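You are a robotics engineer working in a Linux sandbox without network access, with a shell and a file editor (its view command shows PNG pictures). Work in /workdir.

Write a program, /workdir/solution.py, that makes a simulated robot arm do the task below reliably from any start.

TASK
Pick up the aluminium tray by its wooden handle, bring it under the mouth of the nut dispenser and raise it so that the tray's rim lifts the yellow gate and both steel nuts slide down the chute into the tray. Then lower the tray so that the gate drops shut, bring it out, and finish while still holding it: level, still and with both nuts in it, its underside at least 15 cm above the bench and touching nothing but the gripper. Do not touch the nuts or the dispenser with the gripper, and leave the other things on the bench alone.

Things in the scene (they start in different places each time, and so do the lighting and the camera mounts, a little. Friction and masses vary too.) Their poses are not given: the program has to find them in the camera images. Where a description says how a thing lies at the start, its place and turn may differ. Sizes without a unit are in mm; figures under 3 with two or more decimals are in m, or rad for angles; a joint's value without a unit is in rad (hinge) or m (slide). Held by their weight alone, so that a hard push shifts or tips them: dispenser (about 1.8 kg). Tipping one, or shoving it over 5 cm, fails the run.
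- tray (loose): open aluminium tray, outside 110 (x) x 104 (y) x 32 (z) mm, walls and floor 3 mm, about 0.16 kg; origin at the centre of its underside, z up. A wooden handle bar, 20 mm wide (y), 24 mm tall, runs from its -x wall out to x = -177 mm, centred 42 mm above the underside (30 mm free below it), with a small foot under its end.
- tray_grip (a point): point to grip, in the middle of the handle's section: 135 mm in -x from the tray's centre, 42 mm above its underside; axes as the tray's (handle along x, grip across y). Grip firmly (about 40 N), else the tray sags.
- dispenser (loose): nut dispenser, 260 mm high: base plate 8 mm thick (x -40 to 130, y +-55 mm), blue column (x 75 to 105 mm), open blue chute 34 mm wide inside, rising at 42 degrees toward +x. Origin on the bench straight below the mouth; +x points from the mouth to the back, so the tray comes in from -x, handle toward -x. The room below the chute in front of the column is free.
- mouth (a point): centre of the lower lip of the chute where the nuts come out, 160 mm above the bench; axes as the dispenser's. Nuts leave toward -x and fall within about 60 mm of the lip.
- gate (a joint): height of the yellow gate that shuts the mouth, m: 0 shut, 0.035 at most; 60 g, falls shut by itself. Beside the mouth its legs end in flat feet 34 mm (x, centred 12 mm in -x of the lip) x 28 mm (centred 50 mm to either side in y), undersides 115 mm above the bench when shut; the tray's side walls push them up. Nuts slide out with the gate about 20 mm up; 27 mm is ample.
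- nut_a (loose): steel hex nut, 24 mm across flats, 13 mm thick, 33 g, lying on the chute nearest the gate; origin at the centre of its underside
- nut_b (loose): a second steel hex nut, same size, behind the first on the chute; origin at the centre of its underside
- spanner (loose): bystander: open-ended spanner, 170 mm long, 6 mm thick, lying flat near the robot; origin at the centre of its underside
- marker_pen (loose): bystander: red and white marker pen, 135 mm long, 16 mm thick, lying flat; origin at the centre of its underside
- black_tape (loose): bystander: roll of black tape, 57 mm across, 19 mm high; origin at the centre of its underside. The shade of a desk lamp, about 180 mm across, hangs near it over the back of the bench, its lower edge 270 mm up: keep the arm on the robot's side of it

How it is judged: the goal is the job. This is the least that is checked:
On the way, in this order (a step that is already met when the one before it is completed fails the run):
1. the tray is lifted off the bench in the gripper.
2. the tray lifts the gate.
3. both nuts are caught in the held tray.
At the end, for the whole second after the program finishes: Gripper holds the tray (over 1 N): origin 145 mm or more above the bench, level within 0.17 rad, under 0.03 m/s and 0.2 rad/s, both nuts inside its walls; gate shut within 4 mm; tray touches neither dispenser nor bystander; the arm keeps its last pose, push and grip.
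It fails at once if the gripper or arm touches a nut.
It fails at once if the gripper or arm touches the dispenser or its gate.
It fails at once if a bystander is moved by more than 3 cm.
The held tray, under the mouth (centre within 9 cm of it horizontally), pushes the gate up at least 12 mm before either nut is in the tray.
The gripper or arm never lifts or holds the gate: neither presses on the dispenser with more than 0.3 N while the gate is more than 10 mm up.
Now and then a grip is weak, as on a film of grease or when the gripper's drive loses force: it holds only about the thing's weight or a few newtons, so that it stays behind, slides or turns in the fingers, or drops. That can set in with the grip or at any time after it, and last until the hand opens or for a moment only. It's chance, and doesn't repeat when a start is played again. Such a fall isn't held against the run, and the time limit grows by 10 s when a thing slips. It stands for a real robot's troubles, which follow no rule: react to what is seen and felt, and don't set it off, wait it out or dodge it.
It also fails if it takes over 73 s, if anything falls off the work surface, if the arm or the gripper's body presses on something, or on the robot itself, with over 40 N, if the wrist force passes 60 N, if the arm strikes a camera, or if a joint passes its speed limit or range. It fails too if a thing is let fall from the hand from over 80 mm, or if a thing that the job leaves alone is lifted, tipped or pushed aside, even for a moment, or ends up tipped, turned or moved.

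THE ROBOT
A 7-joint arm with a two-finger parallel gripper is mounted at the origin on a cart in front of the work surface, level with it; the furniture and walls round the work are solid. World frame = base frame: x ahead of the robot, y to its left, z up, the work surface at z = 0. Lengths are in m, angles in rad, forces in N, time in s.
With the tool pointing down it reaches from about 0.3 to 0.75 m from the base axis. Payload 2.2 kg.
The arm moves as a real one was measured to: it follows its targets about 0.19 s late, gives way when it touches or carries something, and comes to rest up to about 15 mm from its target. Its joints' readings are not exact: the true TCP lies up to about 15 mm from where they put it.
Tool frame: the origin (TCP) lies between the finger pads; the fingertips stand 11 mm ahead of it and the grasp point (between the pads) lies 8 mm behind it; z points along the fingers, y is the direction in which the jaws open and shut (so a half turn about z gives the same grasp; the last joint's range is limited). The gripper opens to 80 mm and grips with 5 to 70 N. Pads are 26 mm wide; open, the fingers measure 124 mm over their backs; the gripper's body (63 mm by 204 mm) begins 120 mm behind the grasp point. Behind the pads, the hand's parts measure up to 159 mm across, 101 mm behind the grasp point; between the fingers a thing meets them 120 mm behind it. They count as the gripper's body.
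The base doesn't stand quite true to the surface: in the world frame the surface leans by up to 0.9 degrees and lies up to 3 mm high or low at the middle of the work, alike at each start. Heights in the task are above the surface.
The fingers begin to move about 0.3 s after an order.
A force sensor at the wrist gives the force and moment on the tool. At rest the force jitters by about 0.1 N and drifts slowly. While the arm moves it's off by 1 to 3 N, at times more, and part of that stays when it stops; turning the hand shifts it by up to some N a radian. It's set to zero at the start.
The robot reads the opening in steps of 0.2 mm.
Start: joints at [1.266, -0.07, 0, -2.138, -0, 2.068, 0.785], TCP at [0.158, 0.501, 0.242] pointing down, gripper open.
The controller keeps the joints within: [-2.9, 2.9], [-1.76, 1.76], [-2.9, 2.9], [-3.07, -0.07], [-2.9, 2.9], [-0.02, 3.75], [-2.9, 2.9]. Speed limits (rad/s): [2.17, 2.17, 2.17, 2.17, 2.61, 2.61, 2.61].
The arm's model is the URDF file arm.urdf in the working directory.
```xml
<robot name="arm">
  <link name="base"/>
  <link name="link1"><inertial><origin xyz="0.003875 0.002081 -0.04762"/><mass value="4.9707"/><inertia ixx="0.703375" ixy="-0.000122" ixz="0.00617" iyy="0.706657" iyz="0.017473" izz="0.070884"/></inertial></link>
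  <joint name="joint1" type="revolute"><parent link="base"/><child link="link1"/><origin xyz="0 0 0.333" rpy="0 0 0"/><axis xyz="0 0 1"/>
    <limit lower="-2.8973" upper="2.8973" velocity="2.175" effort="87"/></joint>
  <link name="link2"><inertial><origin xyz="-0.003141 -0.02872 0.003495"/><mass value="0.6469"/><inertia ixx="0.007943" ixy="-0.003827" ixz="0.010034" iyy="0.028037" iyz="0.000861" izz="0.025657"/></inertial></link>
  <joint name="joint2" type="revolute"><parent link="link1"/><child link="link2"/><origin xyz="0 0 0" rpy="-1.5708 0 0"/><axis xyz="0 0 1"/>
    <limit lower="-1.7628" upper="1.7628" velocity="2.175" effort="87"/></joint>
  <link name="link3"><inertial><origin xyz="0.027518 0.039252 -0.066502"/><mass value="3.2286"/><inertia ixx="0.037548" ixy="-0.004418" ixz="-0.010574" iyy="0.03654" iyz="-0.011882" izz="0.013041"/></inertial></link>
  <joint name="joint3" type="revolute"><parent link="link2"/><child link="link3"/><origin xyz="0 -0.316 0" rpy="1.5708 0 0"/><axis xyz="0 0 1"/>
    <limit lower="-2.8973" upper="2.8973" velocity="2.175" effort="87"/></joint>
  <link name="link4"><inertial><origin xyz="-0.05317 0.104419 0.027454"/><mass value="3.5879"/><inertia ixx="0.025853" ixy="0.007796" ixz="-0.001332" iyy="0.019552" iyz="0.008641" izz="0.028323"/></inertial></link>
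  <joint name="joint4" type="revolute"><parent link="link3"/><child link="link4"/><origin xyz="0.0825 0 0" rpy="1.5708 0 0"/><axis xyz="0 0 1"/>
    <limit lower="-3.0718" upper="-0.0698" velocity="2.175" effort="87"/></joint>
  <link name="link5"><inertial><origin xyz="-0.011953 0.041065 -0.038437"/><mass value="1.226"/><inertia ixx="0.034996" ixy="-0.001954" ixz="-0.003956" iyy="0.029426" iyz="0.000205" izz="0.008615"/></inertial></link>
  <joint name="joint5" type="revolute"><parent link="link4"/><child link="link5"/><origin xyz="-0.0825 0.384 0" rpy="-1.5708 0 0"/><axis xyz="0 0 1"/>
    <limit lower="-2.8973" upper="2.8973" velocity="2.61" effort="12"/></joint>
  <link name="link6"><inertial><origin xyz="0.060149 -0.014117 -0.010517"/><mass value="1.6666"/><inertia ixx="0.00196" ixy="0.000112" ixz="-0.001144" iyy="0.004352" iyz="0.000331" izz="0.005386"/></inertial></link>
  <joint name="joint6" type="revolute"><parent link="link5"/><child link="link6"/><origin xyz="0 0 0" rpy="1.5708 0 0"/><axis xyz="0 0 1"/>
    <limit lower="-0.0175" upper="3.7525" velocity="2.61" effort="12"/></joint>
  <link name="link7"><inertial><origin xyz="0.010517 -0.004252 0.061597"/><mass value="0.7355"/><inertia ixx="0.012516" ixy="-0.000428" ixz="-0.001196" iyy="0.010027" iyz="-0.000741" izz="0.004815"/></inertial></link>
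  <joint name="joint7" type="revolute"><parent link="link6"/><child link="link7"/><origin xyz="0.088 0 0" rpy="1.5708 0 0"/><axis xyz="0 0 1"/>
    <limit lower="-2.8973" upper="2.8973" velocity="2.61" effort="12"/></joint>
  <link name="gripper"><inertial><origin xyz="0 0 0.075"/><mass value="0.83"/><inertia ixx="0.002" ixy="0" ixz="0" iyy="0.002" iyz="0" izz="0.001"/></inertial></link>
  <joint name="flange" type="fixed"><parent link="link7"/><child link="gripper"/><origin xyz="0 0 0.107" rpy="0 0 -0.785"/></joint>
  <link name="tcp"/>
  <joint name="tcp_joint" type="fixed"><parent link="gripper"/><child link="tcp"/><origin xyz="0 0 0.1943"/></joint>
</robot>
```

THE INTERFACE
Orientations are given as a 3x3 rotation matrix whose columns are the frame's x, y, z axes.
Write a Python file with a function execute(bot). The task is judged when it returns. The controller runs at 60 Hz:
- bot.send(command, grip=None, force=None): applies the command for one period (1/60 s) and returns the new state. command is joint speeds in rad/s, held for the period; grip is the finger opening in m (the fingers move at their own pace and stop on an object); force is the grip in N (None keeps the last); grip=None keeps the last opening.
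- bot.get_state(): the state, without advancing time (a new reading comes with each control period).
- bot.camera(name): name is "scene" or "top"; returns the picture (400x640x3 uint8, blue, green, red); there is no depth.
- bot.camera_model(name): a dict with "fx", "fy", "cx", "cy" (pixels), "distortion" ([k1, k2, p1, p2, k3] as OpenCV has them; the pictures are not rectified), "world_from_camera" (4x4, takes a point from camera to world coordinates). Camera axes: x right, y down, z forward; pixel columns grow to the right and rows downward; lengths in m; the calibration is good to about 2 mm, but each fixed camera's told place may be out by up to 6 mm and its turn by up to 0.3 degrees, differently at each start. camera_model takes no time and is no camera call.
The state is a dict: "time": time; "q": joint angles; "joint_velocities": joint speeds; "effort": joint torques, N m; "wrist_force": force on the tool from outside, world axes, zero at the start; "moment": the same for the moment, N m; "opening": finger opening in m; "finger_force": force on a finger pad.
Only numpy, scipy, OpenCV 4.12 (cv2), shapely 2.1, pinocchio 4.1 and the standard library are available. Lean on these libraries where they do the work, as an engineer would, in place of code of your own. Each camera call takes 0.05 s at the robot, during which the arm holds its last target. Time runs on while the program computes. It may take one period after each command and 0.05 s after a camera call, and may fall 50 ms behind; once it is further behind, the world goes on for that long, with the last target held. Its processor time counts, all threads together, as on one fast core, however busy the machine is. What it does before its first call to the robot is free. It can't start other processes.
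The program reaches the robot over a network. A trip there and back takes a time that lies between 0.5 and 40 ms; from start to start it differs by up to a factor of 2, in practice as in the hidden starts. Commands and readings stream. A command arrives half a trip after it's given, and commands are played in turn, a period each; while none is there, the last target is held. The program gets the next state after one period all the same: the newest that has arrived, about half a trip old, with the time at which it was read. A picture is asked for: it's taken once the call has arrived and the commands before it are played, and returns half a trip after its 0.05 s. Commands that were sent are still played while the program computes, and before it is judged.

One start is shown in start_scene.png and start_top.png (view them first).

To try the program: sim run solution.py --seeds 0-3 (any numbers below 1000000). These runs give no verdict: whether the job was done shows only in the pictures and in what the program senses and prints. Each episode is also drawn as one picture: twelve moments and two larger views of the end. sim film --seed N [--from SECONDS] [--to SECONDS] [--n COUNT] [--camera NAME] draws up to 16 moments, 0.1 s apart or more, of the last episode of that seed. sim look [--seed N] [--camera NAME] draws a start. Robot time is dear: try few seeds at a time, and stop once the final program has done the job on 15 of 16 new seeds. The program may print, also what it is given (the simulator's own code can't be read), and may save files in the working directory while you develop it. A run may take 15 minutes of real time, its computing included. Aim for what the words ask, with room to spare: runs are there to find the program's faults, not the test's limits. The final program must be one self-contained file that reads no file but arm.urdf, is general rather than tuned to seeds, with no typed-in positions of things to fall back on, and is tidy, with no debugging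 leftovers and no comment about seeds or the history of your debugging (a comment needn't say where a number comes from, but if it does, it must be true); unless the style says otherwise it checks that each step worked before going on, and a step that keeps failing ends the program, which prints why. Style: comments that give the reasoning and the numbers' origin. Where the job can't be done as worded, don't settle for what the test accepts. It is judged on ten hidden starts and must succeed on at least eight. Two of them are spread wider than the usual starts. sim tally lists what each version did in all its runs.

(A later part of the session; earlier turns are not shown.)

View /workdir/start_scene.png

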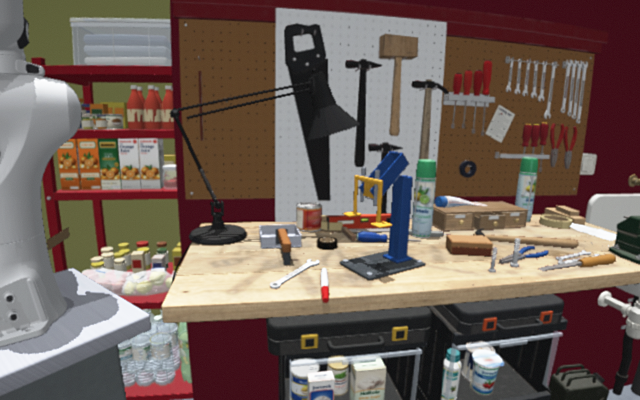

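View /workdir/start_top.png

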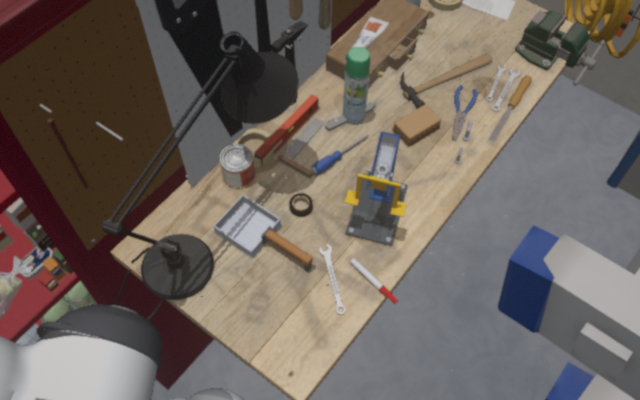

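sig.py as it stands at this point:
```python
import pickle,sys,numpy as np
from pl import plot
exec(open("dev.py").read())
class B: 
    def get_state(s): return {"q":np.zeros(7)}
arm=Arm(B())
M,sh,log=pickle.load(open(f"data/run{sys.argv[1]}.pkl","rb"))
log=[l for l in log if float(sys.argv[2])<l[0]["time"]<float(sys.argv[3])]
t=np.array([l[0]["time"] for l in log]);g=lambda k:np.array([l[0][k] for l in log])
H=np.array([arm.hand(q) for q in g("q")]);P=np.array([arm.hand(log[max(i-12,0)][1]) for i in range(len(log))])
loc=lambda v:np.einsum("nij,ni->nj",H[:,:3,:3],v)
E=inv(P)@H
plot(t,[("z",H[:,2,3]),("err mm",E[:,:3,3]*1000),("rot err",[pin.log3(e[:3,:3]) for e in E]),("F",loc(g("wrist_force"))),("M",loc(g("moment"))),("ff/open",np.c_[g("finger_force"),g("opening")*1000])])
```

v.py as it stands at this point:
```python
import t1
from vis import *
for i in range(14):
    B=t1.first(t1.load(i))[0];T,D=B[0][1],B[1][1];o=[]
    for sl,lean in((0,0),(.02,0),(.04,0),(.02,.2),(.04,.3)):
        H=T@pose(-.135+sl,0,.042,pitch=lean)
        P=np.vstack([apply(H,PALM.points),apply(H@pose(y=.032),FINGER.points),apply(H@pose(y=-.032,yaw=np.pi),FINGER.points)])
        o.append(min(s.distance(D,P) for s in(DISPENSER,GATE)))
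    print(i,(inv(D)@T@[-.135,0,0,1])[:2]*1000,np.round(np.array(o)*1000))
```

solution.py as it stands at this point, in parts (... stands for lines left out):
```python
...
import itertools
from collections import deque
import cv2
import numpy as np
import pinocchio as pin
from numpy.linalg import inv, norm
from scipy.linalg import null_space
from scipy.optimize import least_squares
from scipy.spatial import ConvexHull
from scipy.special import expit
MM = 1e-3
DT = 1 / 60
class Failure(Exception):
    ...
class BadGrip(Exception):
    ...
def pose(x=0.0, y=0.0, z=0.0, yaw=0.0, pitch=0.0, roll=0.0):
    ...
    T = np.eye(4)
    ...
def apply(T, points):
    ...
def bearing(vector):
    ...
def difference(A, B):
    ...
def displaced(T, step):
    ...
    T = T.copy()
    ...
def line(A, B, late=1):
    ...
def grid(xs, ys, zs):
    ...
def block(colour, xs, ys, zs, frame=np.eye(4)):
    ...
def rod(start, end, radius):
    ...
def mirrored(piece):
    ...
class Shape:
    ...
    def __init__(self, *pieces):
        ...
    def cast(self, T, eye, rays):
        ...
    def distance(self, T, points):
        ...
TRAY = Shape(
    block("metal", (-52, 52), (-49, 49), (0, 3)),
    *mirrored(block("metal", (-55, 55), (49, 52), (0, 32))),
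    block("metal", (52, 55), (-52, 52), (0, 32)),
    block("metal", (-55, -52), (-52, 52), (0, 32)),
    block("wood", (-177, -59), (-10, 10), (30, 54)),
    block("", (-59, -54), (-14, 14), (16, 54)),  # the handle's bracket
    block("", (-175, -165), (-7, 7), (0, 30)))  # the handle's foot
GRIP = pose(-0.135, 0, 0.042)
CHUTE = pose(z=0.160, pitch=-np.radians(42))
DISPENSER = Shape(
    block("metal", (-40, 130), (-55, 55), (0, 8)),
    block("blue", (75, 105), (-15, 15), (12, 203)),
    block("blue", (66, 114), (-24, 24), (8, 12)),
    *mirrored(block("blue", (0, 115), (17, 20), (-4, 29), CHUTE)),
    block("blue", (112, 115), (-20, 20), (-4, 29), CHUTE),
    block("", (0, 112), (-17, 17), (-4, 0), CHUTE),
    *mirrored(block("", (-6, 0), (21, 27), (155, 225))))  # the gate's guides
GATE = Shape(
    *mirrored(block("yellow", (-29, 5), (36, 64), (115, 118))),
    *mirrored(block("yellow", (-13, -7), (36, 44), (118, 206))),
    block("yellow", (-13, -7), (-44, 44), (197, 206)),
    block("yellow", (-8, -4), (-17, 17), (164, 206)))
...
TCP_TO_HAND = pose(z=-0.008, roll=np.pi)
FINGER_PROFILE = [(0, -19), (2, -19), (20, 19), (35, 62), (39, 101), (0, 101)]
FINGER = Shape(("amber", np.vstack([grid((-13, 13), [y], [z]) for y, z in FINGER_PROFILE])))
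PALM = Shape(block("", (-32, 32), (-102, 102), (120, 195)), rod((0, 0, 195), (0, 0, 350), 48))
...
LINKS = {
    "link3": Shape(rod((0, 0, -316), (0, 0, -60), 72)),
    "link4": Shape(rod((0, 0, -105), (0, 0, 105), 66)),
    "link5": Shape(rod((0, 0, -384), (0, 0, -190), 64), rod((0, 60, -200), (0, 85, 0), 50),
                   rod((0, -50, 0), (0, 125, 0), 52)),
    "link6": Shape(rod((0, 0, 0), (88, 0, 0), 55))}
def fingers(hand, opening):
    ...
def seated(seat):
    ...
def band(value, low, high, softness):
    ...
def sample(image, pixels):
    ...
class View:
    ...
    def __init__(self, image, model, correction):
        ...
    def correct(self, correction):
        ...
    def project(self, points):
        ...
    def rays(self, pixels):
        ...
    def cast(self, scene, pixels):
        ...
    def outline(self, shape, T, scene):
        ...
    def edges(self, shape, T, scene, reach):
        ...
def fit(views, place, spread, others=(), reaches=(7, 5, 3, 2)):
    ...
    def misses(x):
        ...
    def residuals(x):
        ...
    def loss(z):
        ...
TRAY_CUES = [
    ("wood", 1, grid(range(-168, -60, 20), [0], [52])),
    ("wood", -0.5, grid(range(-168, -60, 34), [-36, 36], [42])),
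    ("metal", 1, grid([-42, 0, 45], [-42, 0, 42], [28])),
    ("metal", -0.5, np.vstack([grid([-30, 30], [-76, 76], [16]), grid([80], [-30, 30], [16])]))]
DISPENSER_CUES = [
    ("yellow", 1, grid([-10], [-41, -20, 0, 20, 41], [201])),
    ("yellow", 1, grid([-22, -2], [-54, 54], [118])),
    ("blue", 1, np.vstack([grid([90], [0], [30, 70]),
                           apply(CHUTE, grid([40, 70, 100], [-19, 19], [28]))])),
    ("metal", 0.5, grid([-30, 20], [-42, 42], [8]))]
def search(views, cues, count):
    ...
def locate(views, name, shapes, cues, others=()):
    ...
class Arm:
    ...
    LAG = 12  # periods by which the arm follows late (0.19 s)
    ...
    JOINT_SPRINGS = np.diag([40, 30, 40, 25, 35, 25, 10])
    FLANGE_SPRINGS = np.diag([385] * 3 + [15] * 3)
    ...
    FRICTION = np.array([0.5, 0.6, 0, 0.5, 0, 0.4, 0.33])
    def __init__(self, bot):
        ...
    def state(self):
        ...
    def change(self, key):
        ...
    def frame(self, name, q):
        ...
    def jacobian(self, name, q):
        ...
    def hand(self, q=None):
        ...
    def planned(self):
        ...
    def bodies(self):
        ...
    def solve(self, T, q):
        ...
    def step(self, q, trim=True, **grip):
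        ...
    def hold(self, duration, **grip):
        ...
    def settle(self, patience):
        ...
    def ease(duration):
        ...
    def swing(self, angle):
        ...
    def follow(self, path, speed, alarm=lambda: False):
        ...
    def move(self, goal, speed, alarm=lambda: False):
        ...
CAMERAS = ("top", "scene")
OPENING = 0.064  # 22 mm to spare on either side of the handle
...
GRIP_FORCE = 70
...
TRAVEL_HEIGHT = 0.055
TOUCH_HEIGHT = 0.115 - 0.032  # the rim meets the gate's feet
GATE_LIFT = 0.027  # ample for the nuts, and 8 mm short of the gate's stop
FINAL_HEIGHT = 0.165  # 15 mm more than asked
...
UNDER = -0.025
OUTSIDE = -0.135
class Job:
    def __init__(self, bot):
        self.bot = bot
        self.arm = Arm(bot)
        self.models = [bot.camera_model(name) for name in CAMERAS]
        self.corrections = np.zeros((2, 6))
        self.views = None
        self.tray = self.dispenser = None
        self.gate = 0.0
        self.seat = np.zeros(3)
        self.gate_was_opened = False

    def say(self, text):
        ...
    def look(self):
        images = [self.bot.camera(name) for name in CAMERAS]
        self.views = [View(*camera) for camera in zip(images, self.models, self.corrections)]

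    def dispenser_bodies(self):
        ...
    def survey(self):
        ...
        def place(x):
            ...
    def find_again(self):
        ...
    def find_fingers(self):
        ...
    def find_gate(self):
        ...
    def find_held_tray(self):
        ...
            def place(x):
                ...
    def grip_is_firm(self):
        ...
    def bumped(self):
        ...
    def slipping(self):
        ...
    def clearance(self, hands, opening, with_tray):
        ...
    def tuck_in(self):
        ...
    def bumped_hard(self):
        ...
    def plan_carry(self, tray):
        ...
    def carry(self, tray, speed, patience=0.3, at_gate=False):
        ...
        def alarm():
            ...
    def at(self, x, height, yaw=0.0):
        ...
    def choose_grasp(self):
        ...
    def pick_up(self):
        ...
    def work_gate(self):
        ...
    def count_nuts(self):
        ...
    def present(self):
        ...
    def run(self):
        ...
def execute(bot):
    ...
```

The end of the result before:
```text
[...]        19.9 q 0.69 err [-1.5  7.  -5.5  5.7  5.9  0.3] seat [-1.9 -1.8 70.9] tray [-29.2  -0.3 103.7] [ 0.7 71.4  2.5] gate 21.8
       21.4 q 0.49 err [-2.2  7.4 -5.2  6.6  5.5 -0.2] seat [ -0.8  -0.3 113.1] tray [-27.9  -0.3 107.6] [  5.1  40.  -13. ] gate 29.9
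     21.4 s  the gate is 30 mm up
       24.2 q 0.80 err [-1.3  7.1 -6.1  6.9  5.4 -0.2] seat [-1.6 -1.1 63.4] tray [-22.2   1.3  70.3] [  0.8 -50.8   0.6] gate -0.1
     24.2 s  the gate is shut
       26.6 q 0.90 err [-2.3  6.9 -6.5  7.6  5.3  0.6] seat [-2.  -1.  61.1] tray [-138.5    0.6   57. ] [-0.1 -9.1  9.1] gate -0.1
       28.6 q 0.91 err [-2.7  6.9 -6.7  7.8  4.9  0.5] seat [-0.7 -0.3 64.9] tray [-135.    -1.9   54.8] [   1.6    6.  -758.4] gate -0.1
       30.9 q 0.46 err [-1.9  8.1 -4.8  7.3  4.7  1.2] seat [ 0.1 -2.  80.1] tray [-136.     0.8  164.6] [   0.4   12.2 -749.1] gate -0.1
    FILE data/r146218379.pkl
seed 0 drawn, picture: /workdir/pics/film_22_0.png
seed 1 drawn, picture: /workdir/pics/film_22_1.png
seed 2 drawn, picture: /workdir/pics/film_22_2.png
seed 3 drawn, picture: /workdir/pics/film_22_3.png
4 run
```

```bash
cd /workdir; python3 sig.py 3 15 25; mv t.png a.png; python3 sig.py 1 9 17; mv t.png b.png
cat > ov.py <<'E'
import pickle,sys
exec(open("solution.py").read())
class B: 
    def get_state(s): return {"q":np.zeros(7)}
def shots(seed):
    M,sh,log=pickle.load(open(f"data/run{seed}.pkl","rb"));out=[]
    for i in range(2,len(sh),2):
        nxt=sh[min(i+2,len(sh)-1)];arm=Arm(B());arm.states.append(sh[i][2]);arm.error=nxt[4];j=nxt[3]
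        V=[View(s[1],M[s[0]],c) for s,c in zip(sh[i:i+2],j["corrections"])]
        out.append((V,arm,j))
    return out
def draw(v,bodies,others,c,w,h,k):
    o=(v.project(np.array(c))-[w/2,h/2]).astype(int)
    im=cv2.warpAffine(v.image,np.array([[k,0,-o[0]*k],[0,k,-o[1]*k]],float),(w*k,h*k),flags=cv2.INTER_CUBIC)
    for s,T in bodies:
        for u in v.outline(s,T,bodies+others)[1]: cv2.circle(im,tuple(((u-o)*k).round().astype(int).tolist()),1,(0,0,255),-1)
        for u in v.edges(s,T,bodies+others,2)[1]: cv2.circle(im,tuple(((u-o)*k).round().astype(int).tolist()),1,(0,255,0),-1)
    return im
if __name__=="__main__":
  R=[]
  for V,arm,j in shots(sys.argv[1]):
    if any(abs(arm.state["time"]-float(t))<.35 for t in sys.argv[2:]):
        H=arm.hand();T=H@seated(j["seat"]);D=j["dispenser"]
        R.append(np.hstack([draw(v,[(TRAY,T),*fingers(H,arm.state["opening"]),(GATE,D@pose(z=j["gate"]))],arm.bodies()+[(DISPENSER,D)],apply(T,[-.05,0,.05]),150,85,5) for v in V]))
  cv2.imwrite("t.png",np.vstack(R))
E
python3 ov.py 0 17.9 19.9 28 30.3
```

View /workdir/a.png

View /workdir/b.png

View /workdir/t.png

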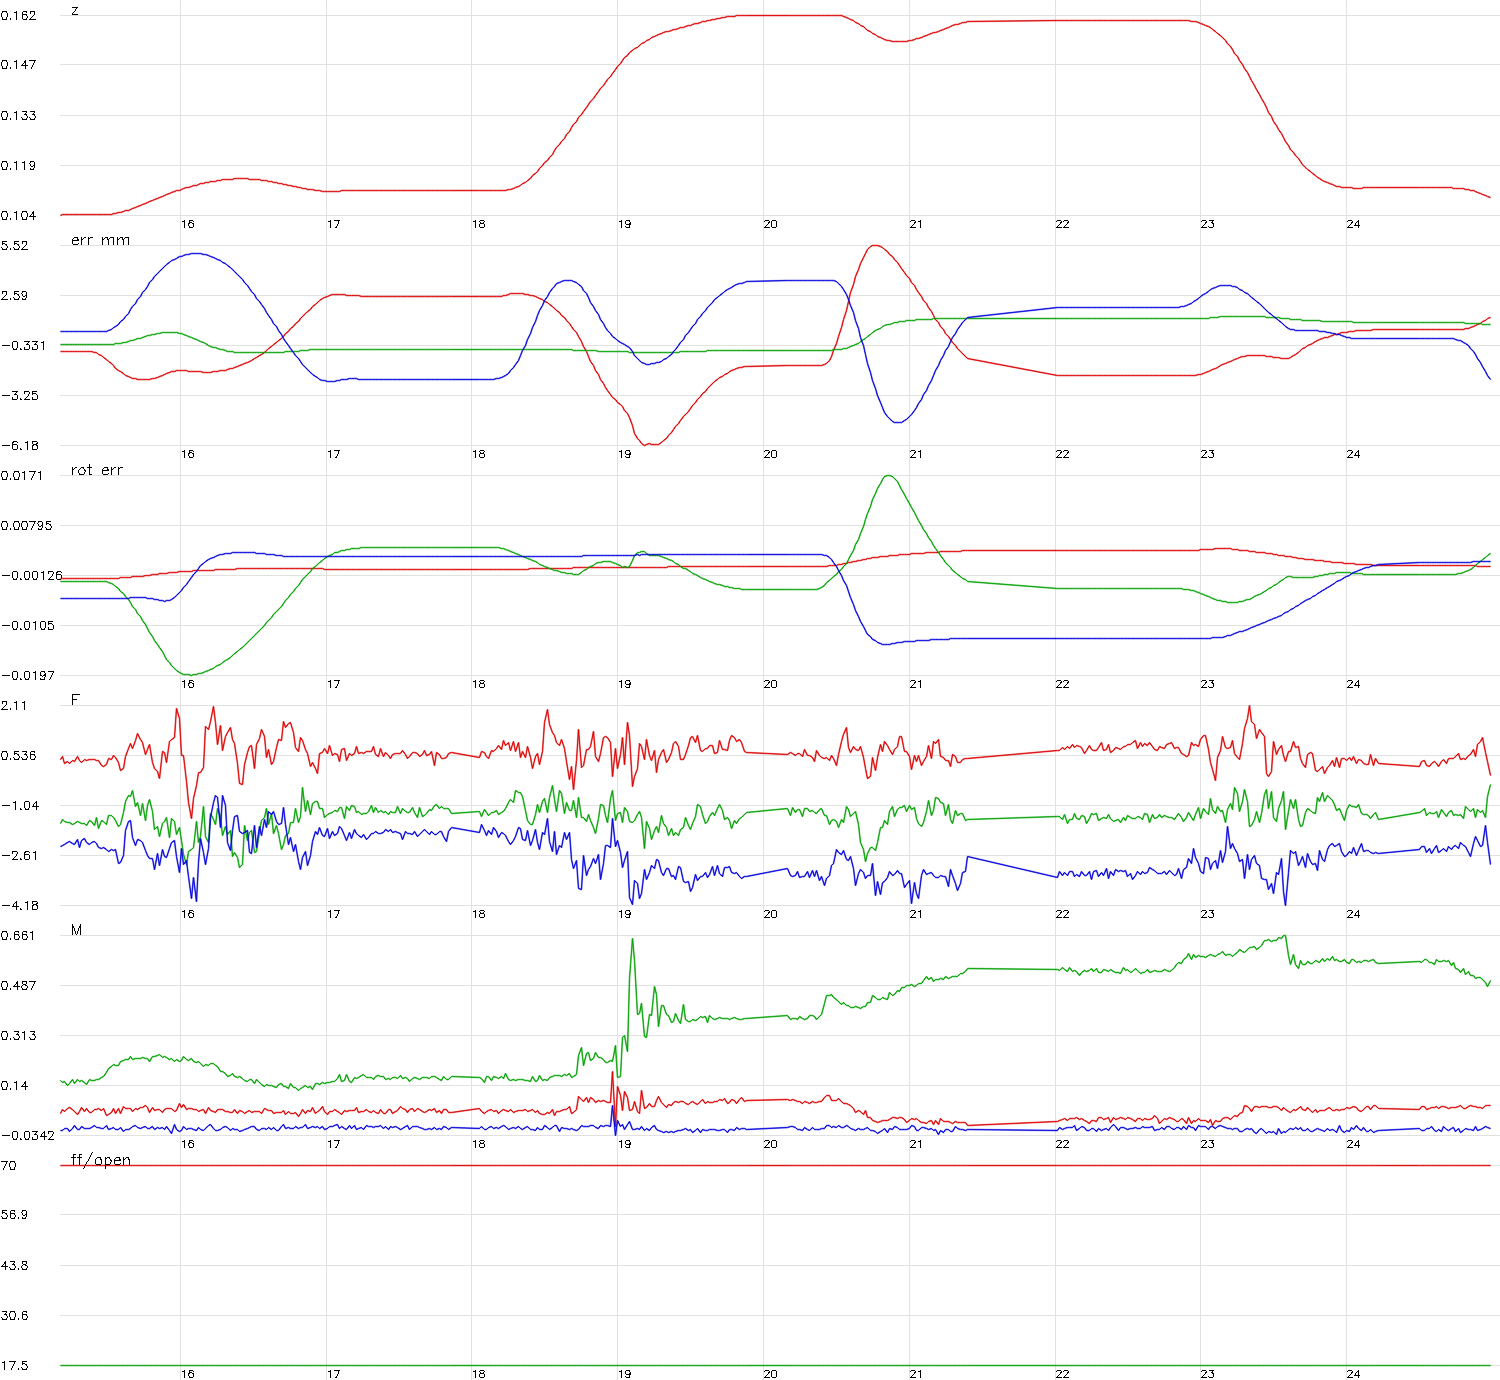

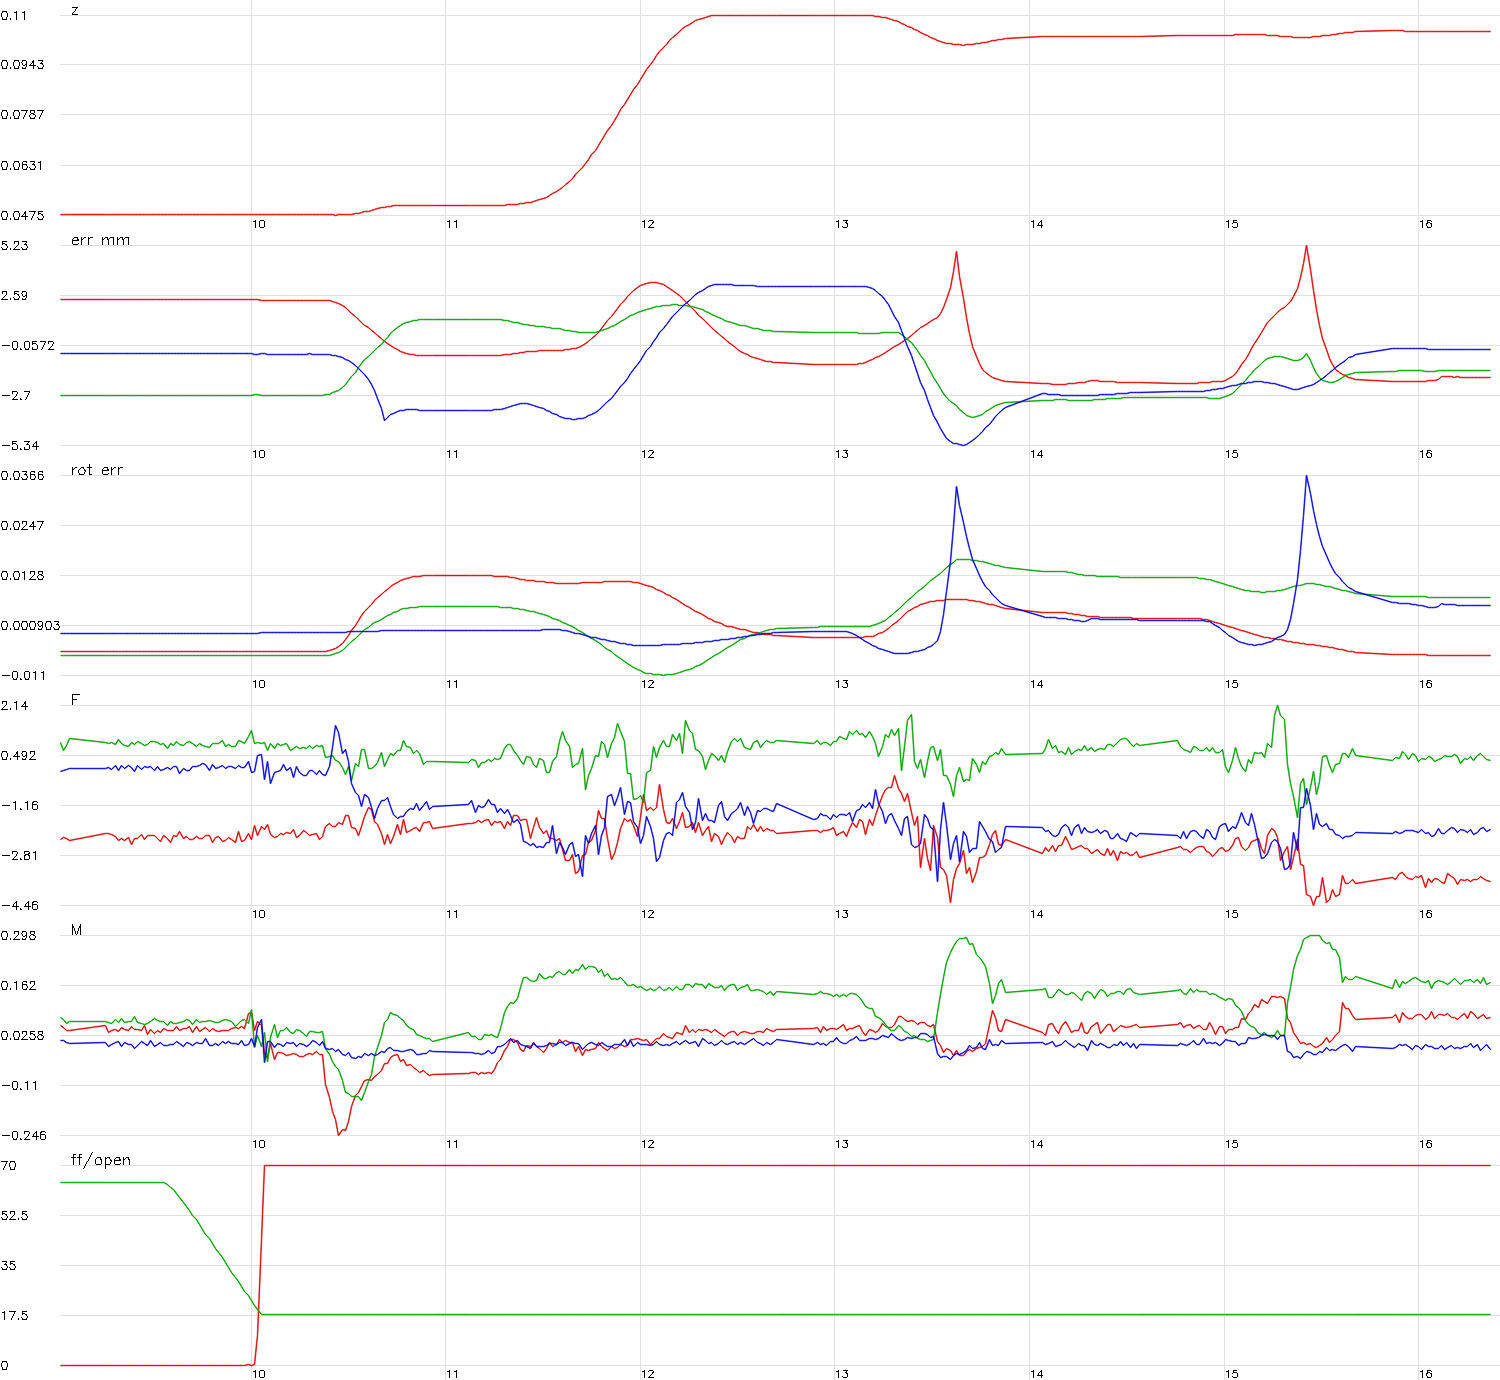

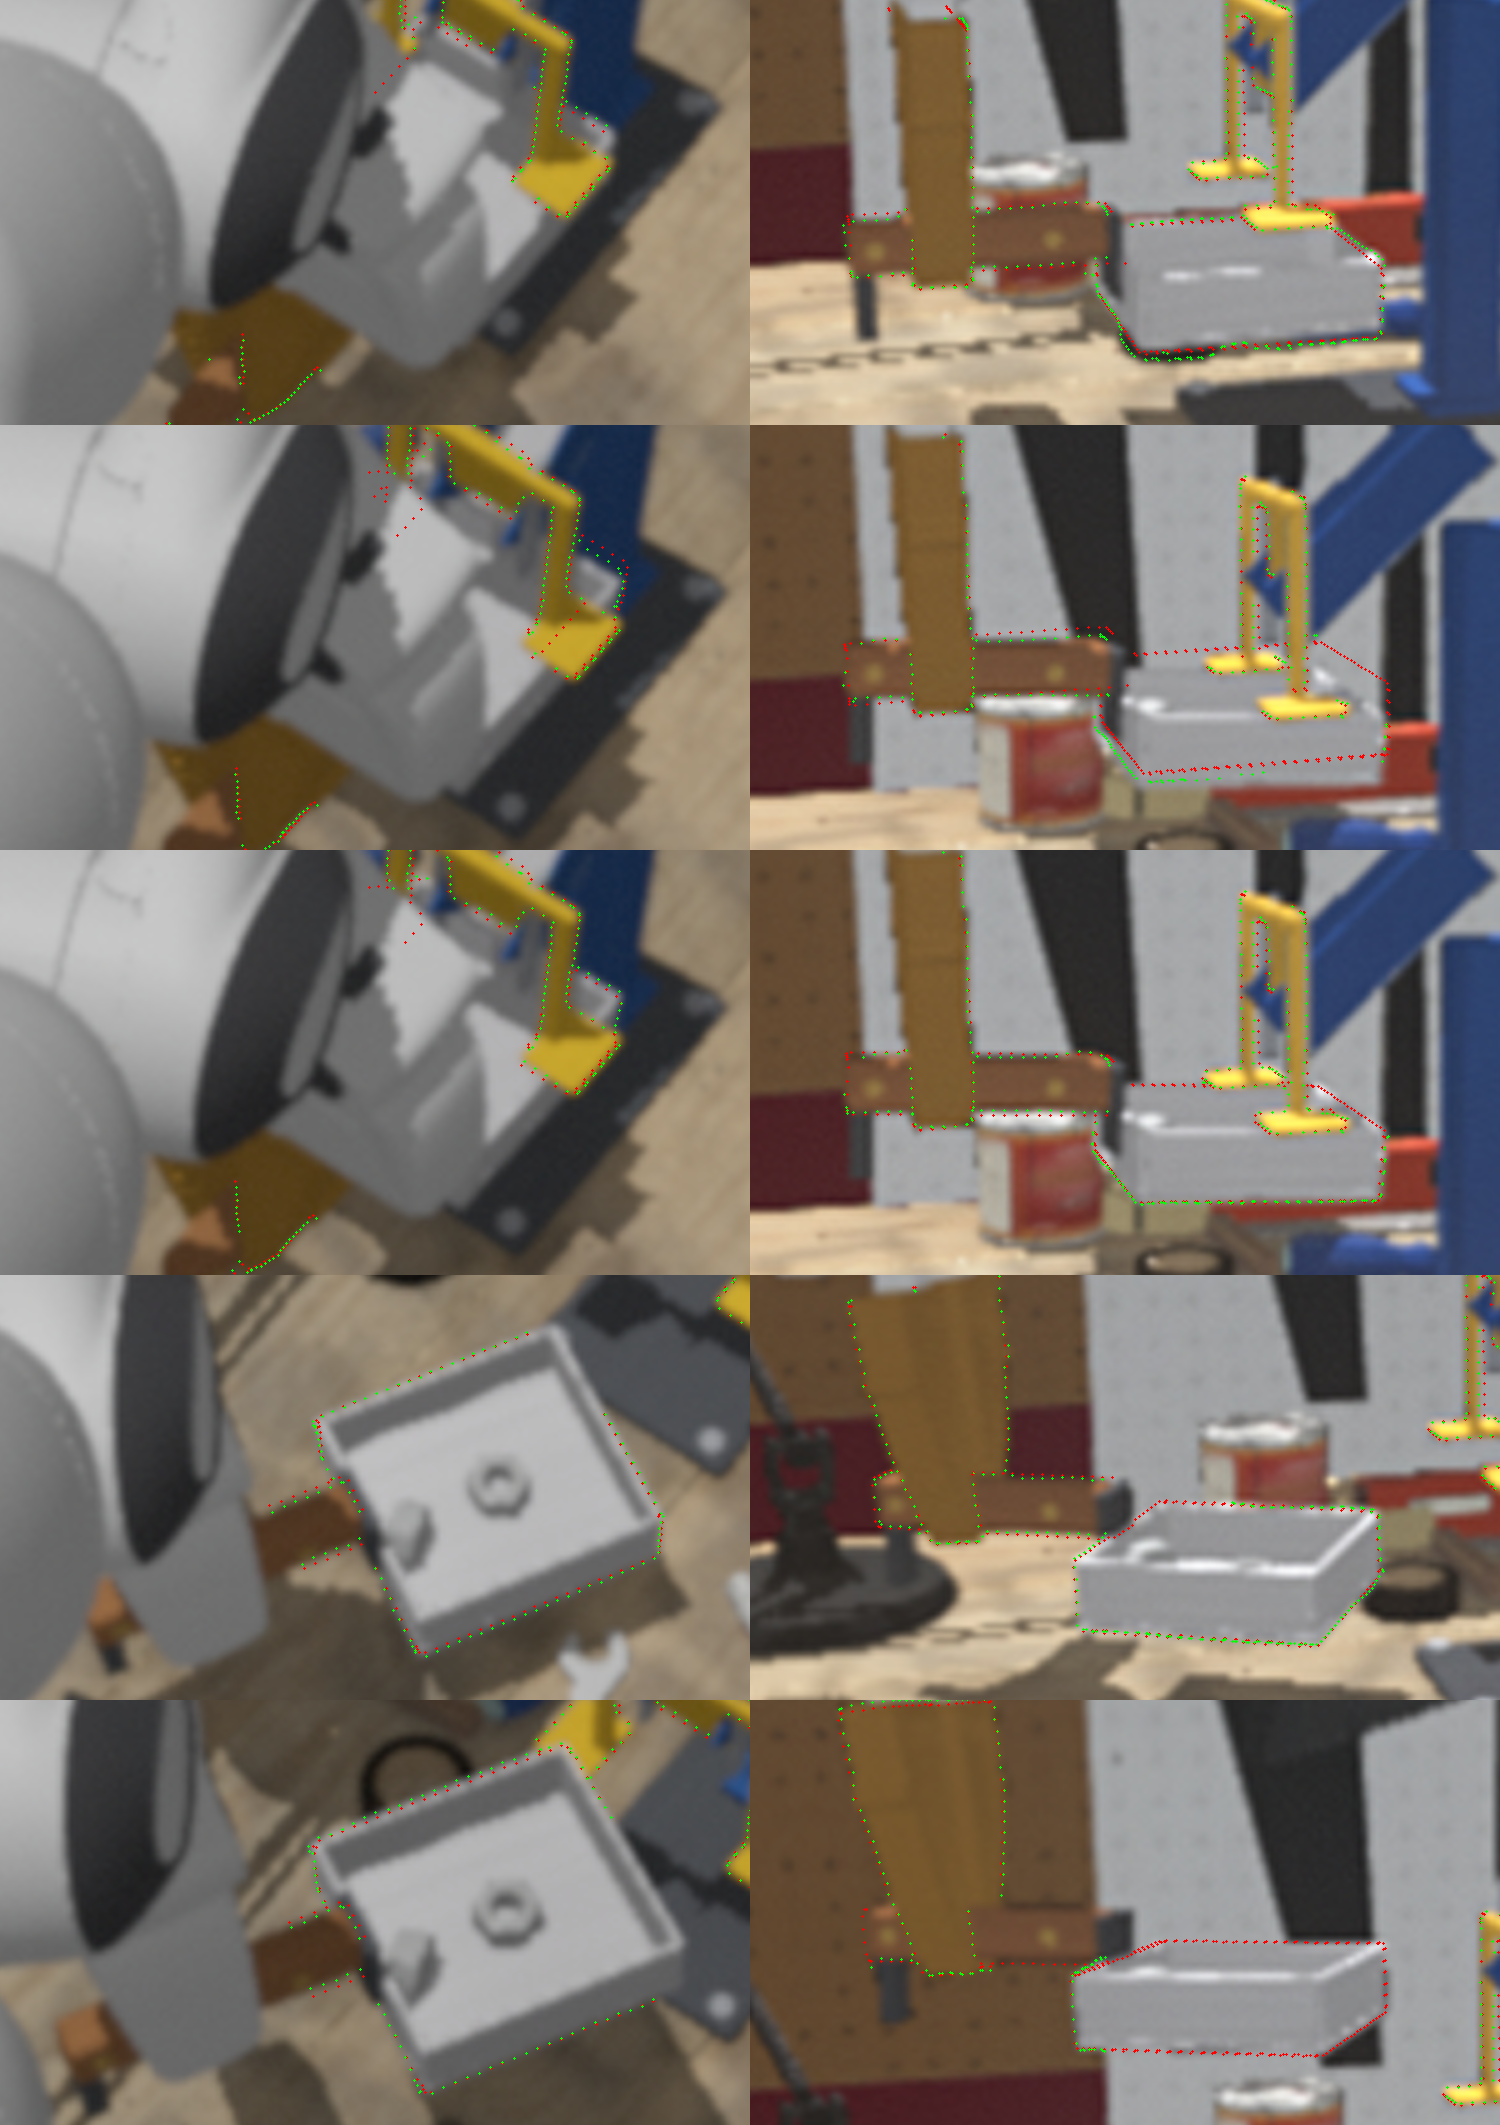

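```bash
cd /workdir; cat > v.py <<'E'
import pickle,numpy as np,ov
from ov import *
np.set_printoptions(precision=3,suppress=True)
for s in range(4):
    M,sh,log=pickle.load(open(f"data/run{s}.pkl","rb"));arm=Arm(B())
    t=np.array([l[0]["time"] for l in log]);m=np.array([l[0]["moment"]@arm.hand(l[0]["q"])[:3,:3] for l in log])[:,1]
    d=np.array([0]*10+[np.median(m[i-3:i])-np.median(m[i-10:i-5]) for i in range(10,len(m))])
    print(s,[(round(float(t[i]),1),round(float(d[i]),2)) for i in range(10,len(d)-5) if t[i]>10 and abs(d[i])>.06 and abs(d[i])==np.abs(d[i-8:i+8]).max()])
M,sh,log=pickle.load(open(f"data/run0.pkl","rb"))
cv2.imwrite("t.png",np.vstack([np.hstack([cv2.convertScaleAbs(cv2.absdiff(sh[i+k][1],sh[k][1]),alpha=6) for k in(0,1)]) for i in(8,14,len(sh)-2)]))
E
python3 v.py
```

View /workdir/t.png

```text
0 [(10.1, -0.11), (10.2, 0.16), (18.8, 0.11), (19.1, 0.28), (20.6, 0.07), (21.0, 0.07), (21.2, 0.07), (21.2, 0.07), (23.4, -0.09)]
1 [(10.1, -0.07), (10.5, -0.13), (10.7, 0.19), (11.4, 0.11), (13.2, -0.06), (13.6, 0.25), (13.8, -0.14), (15.2, -0.07), (15.4, 0.25), (15.7, -0.1)]
2 [(10.7, -0.11), (10.9, 0.22), (16.5, 0.08), (19.6, 0.07), (19.9, 0.29), (20.1, -0.09), (21.3, 0.08), (21.7, 0.07), (24.1, -0.07), (24.1, -0.07), (25.5, -0.06)]
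3 [(10.3, 0.11), (18.8, 0.08), (18.8, 0.08), (19.1, 0.35), (20.5, 0.07), (20.5, 0.07), (23.7, -0.09), (23.7, -0.09)]
```

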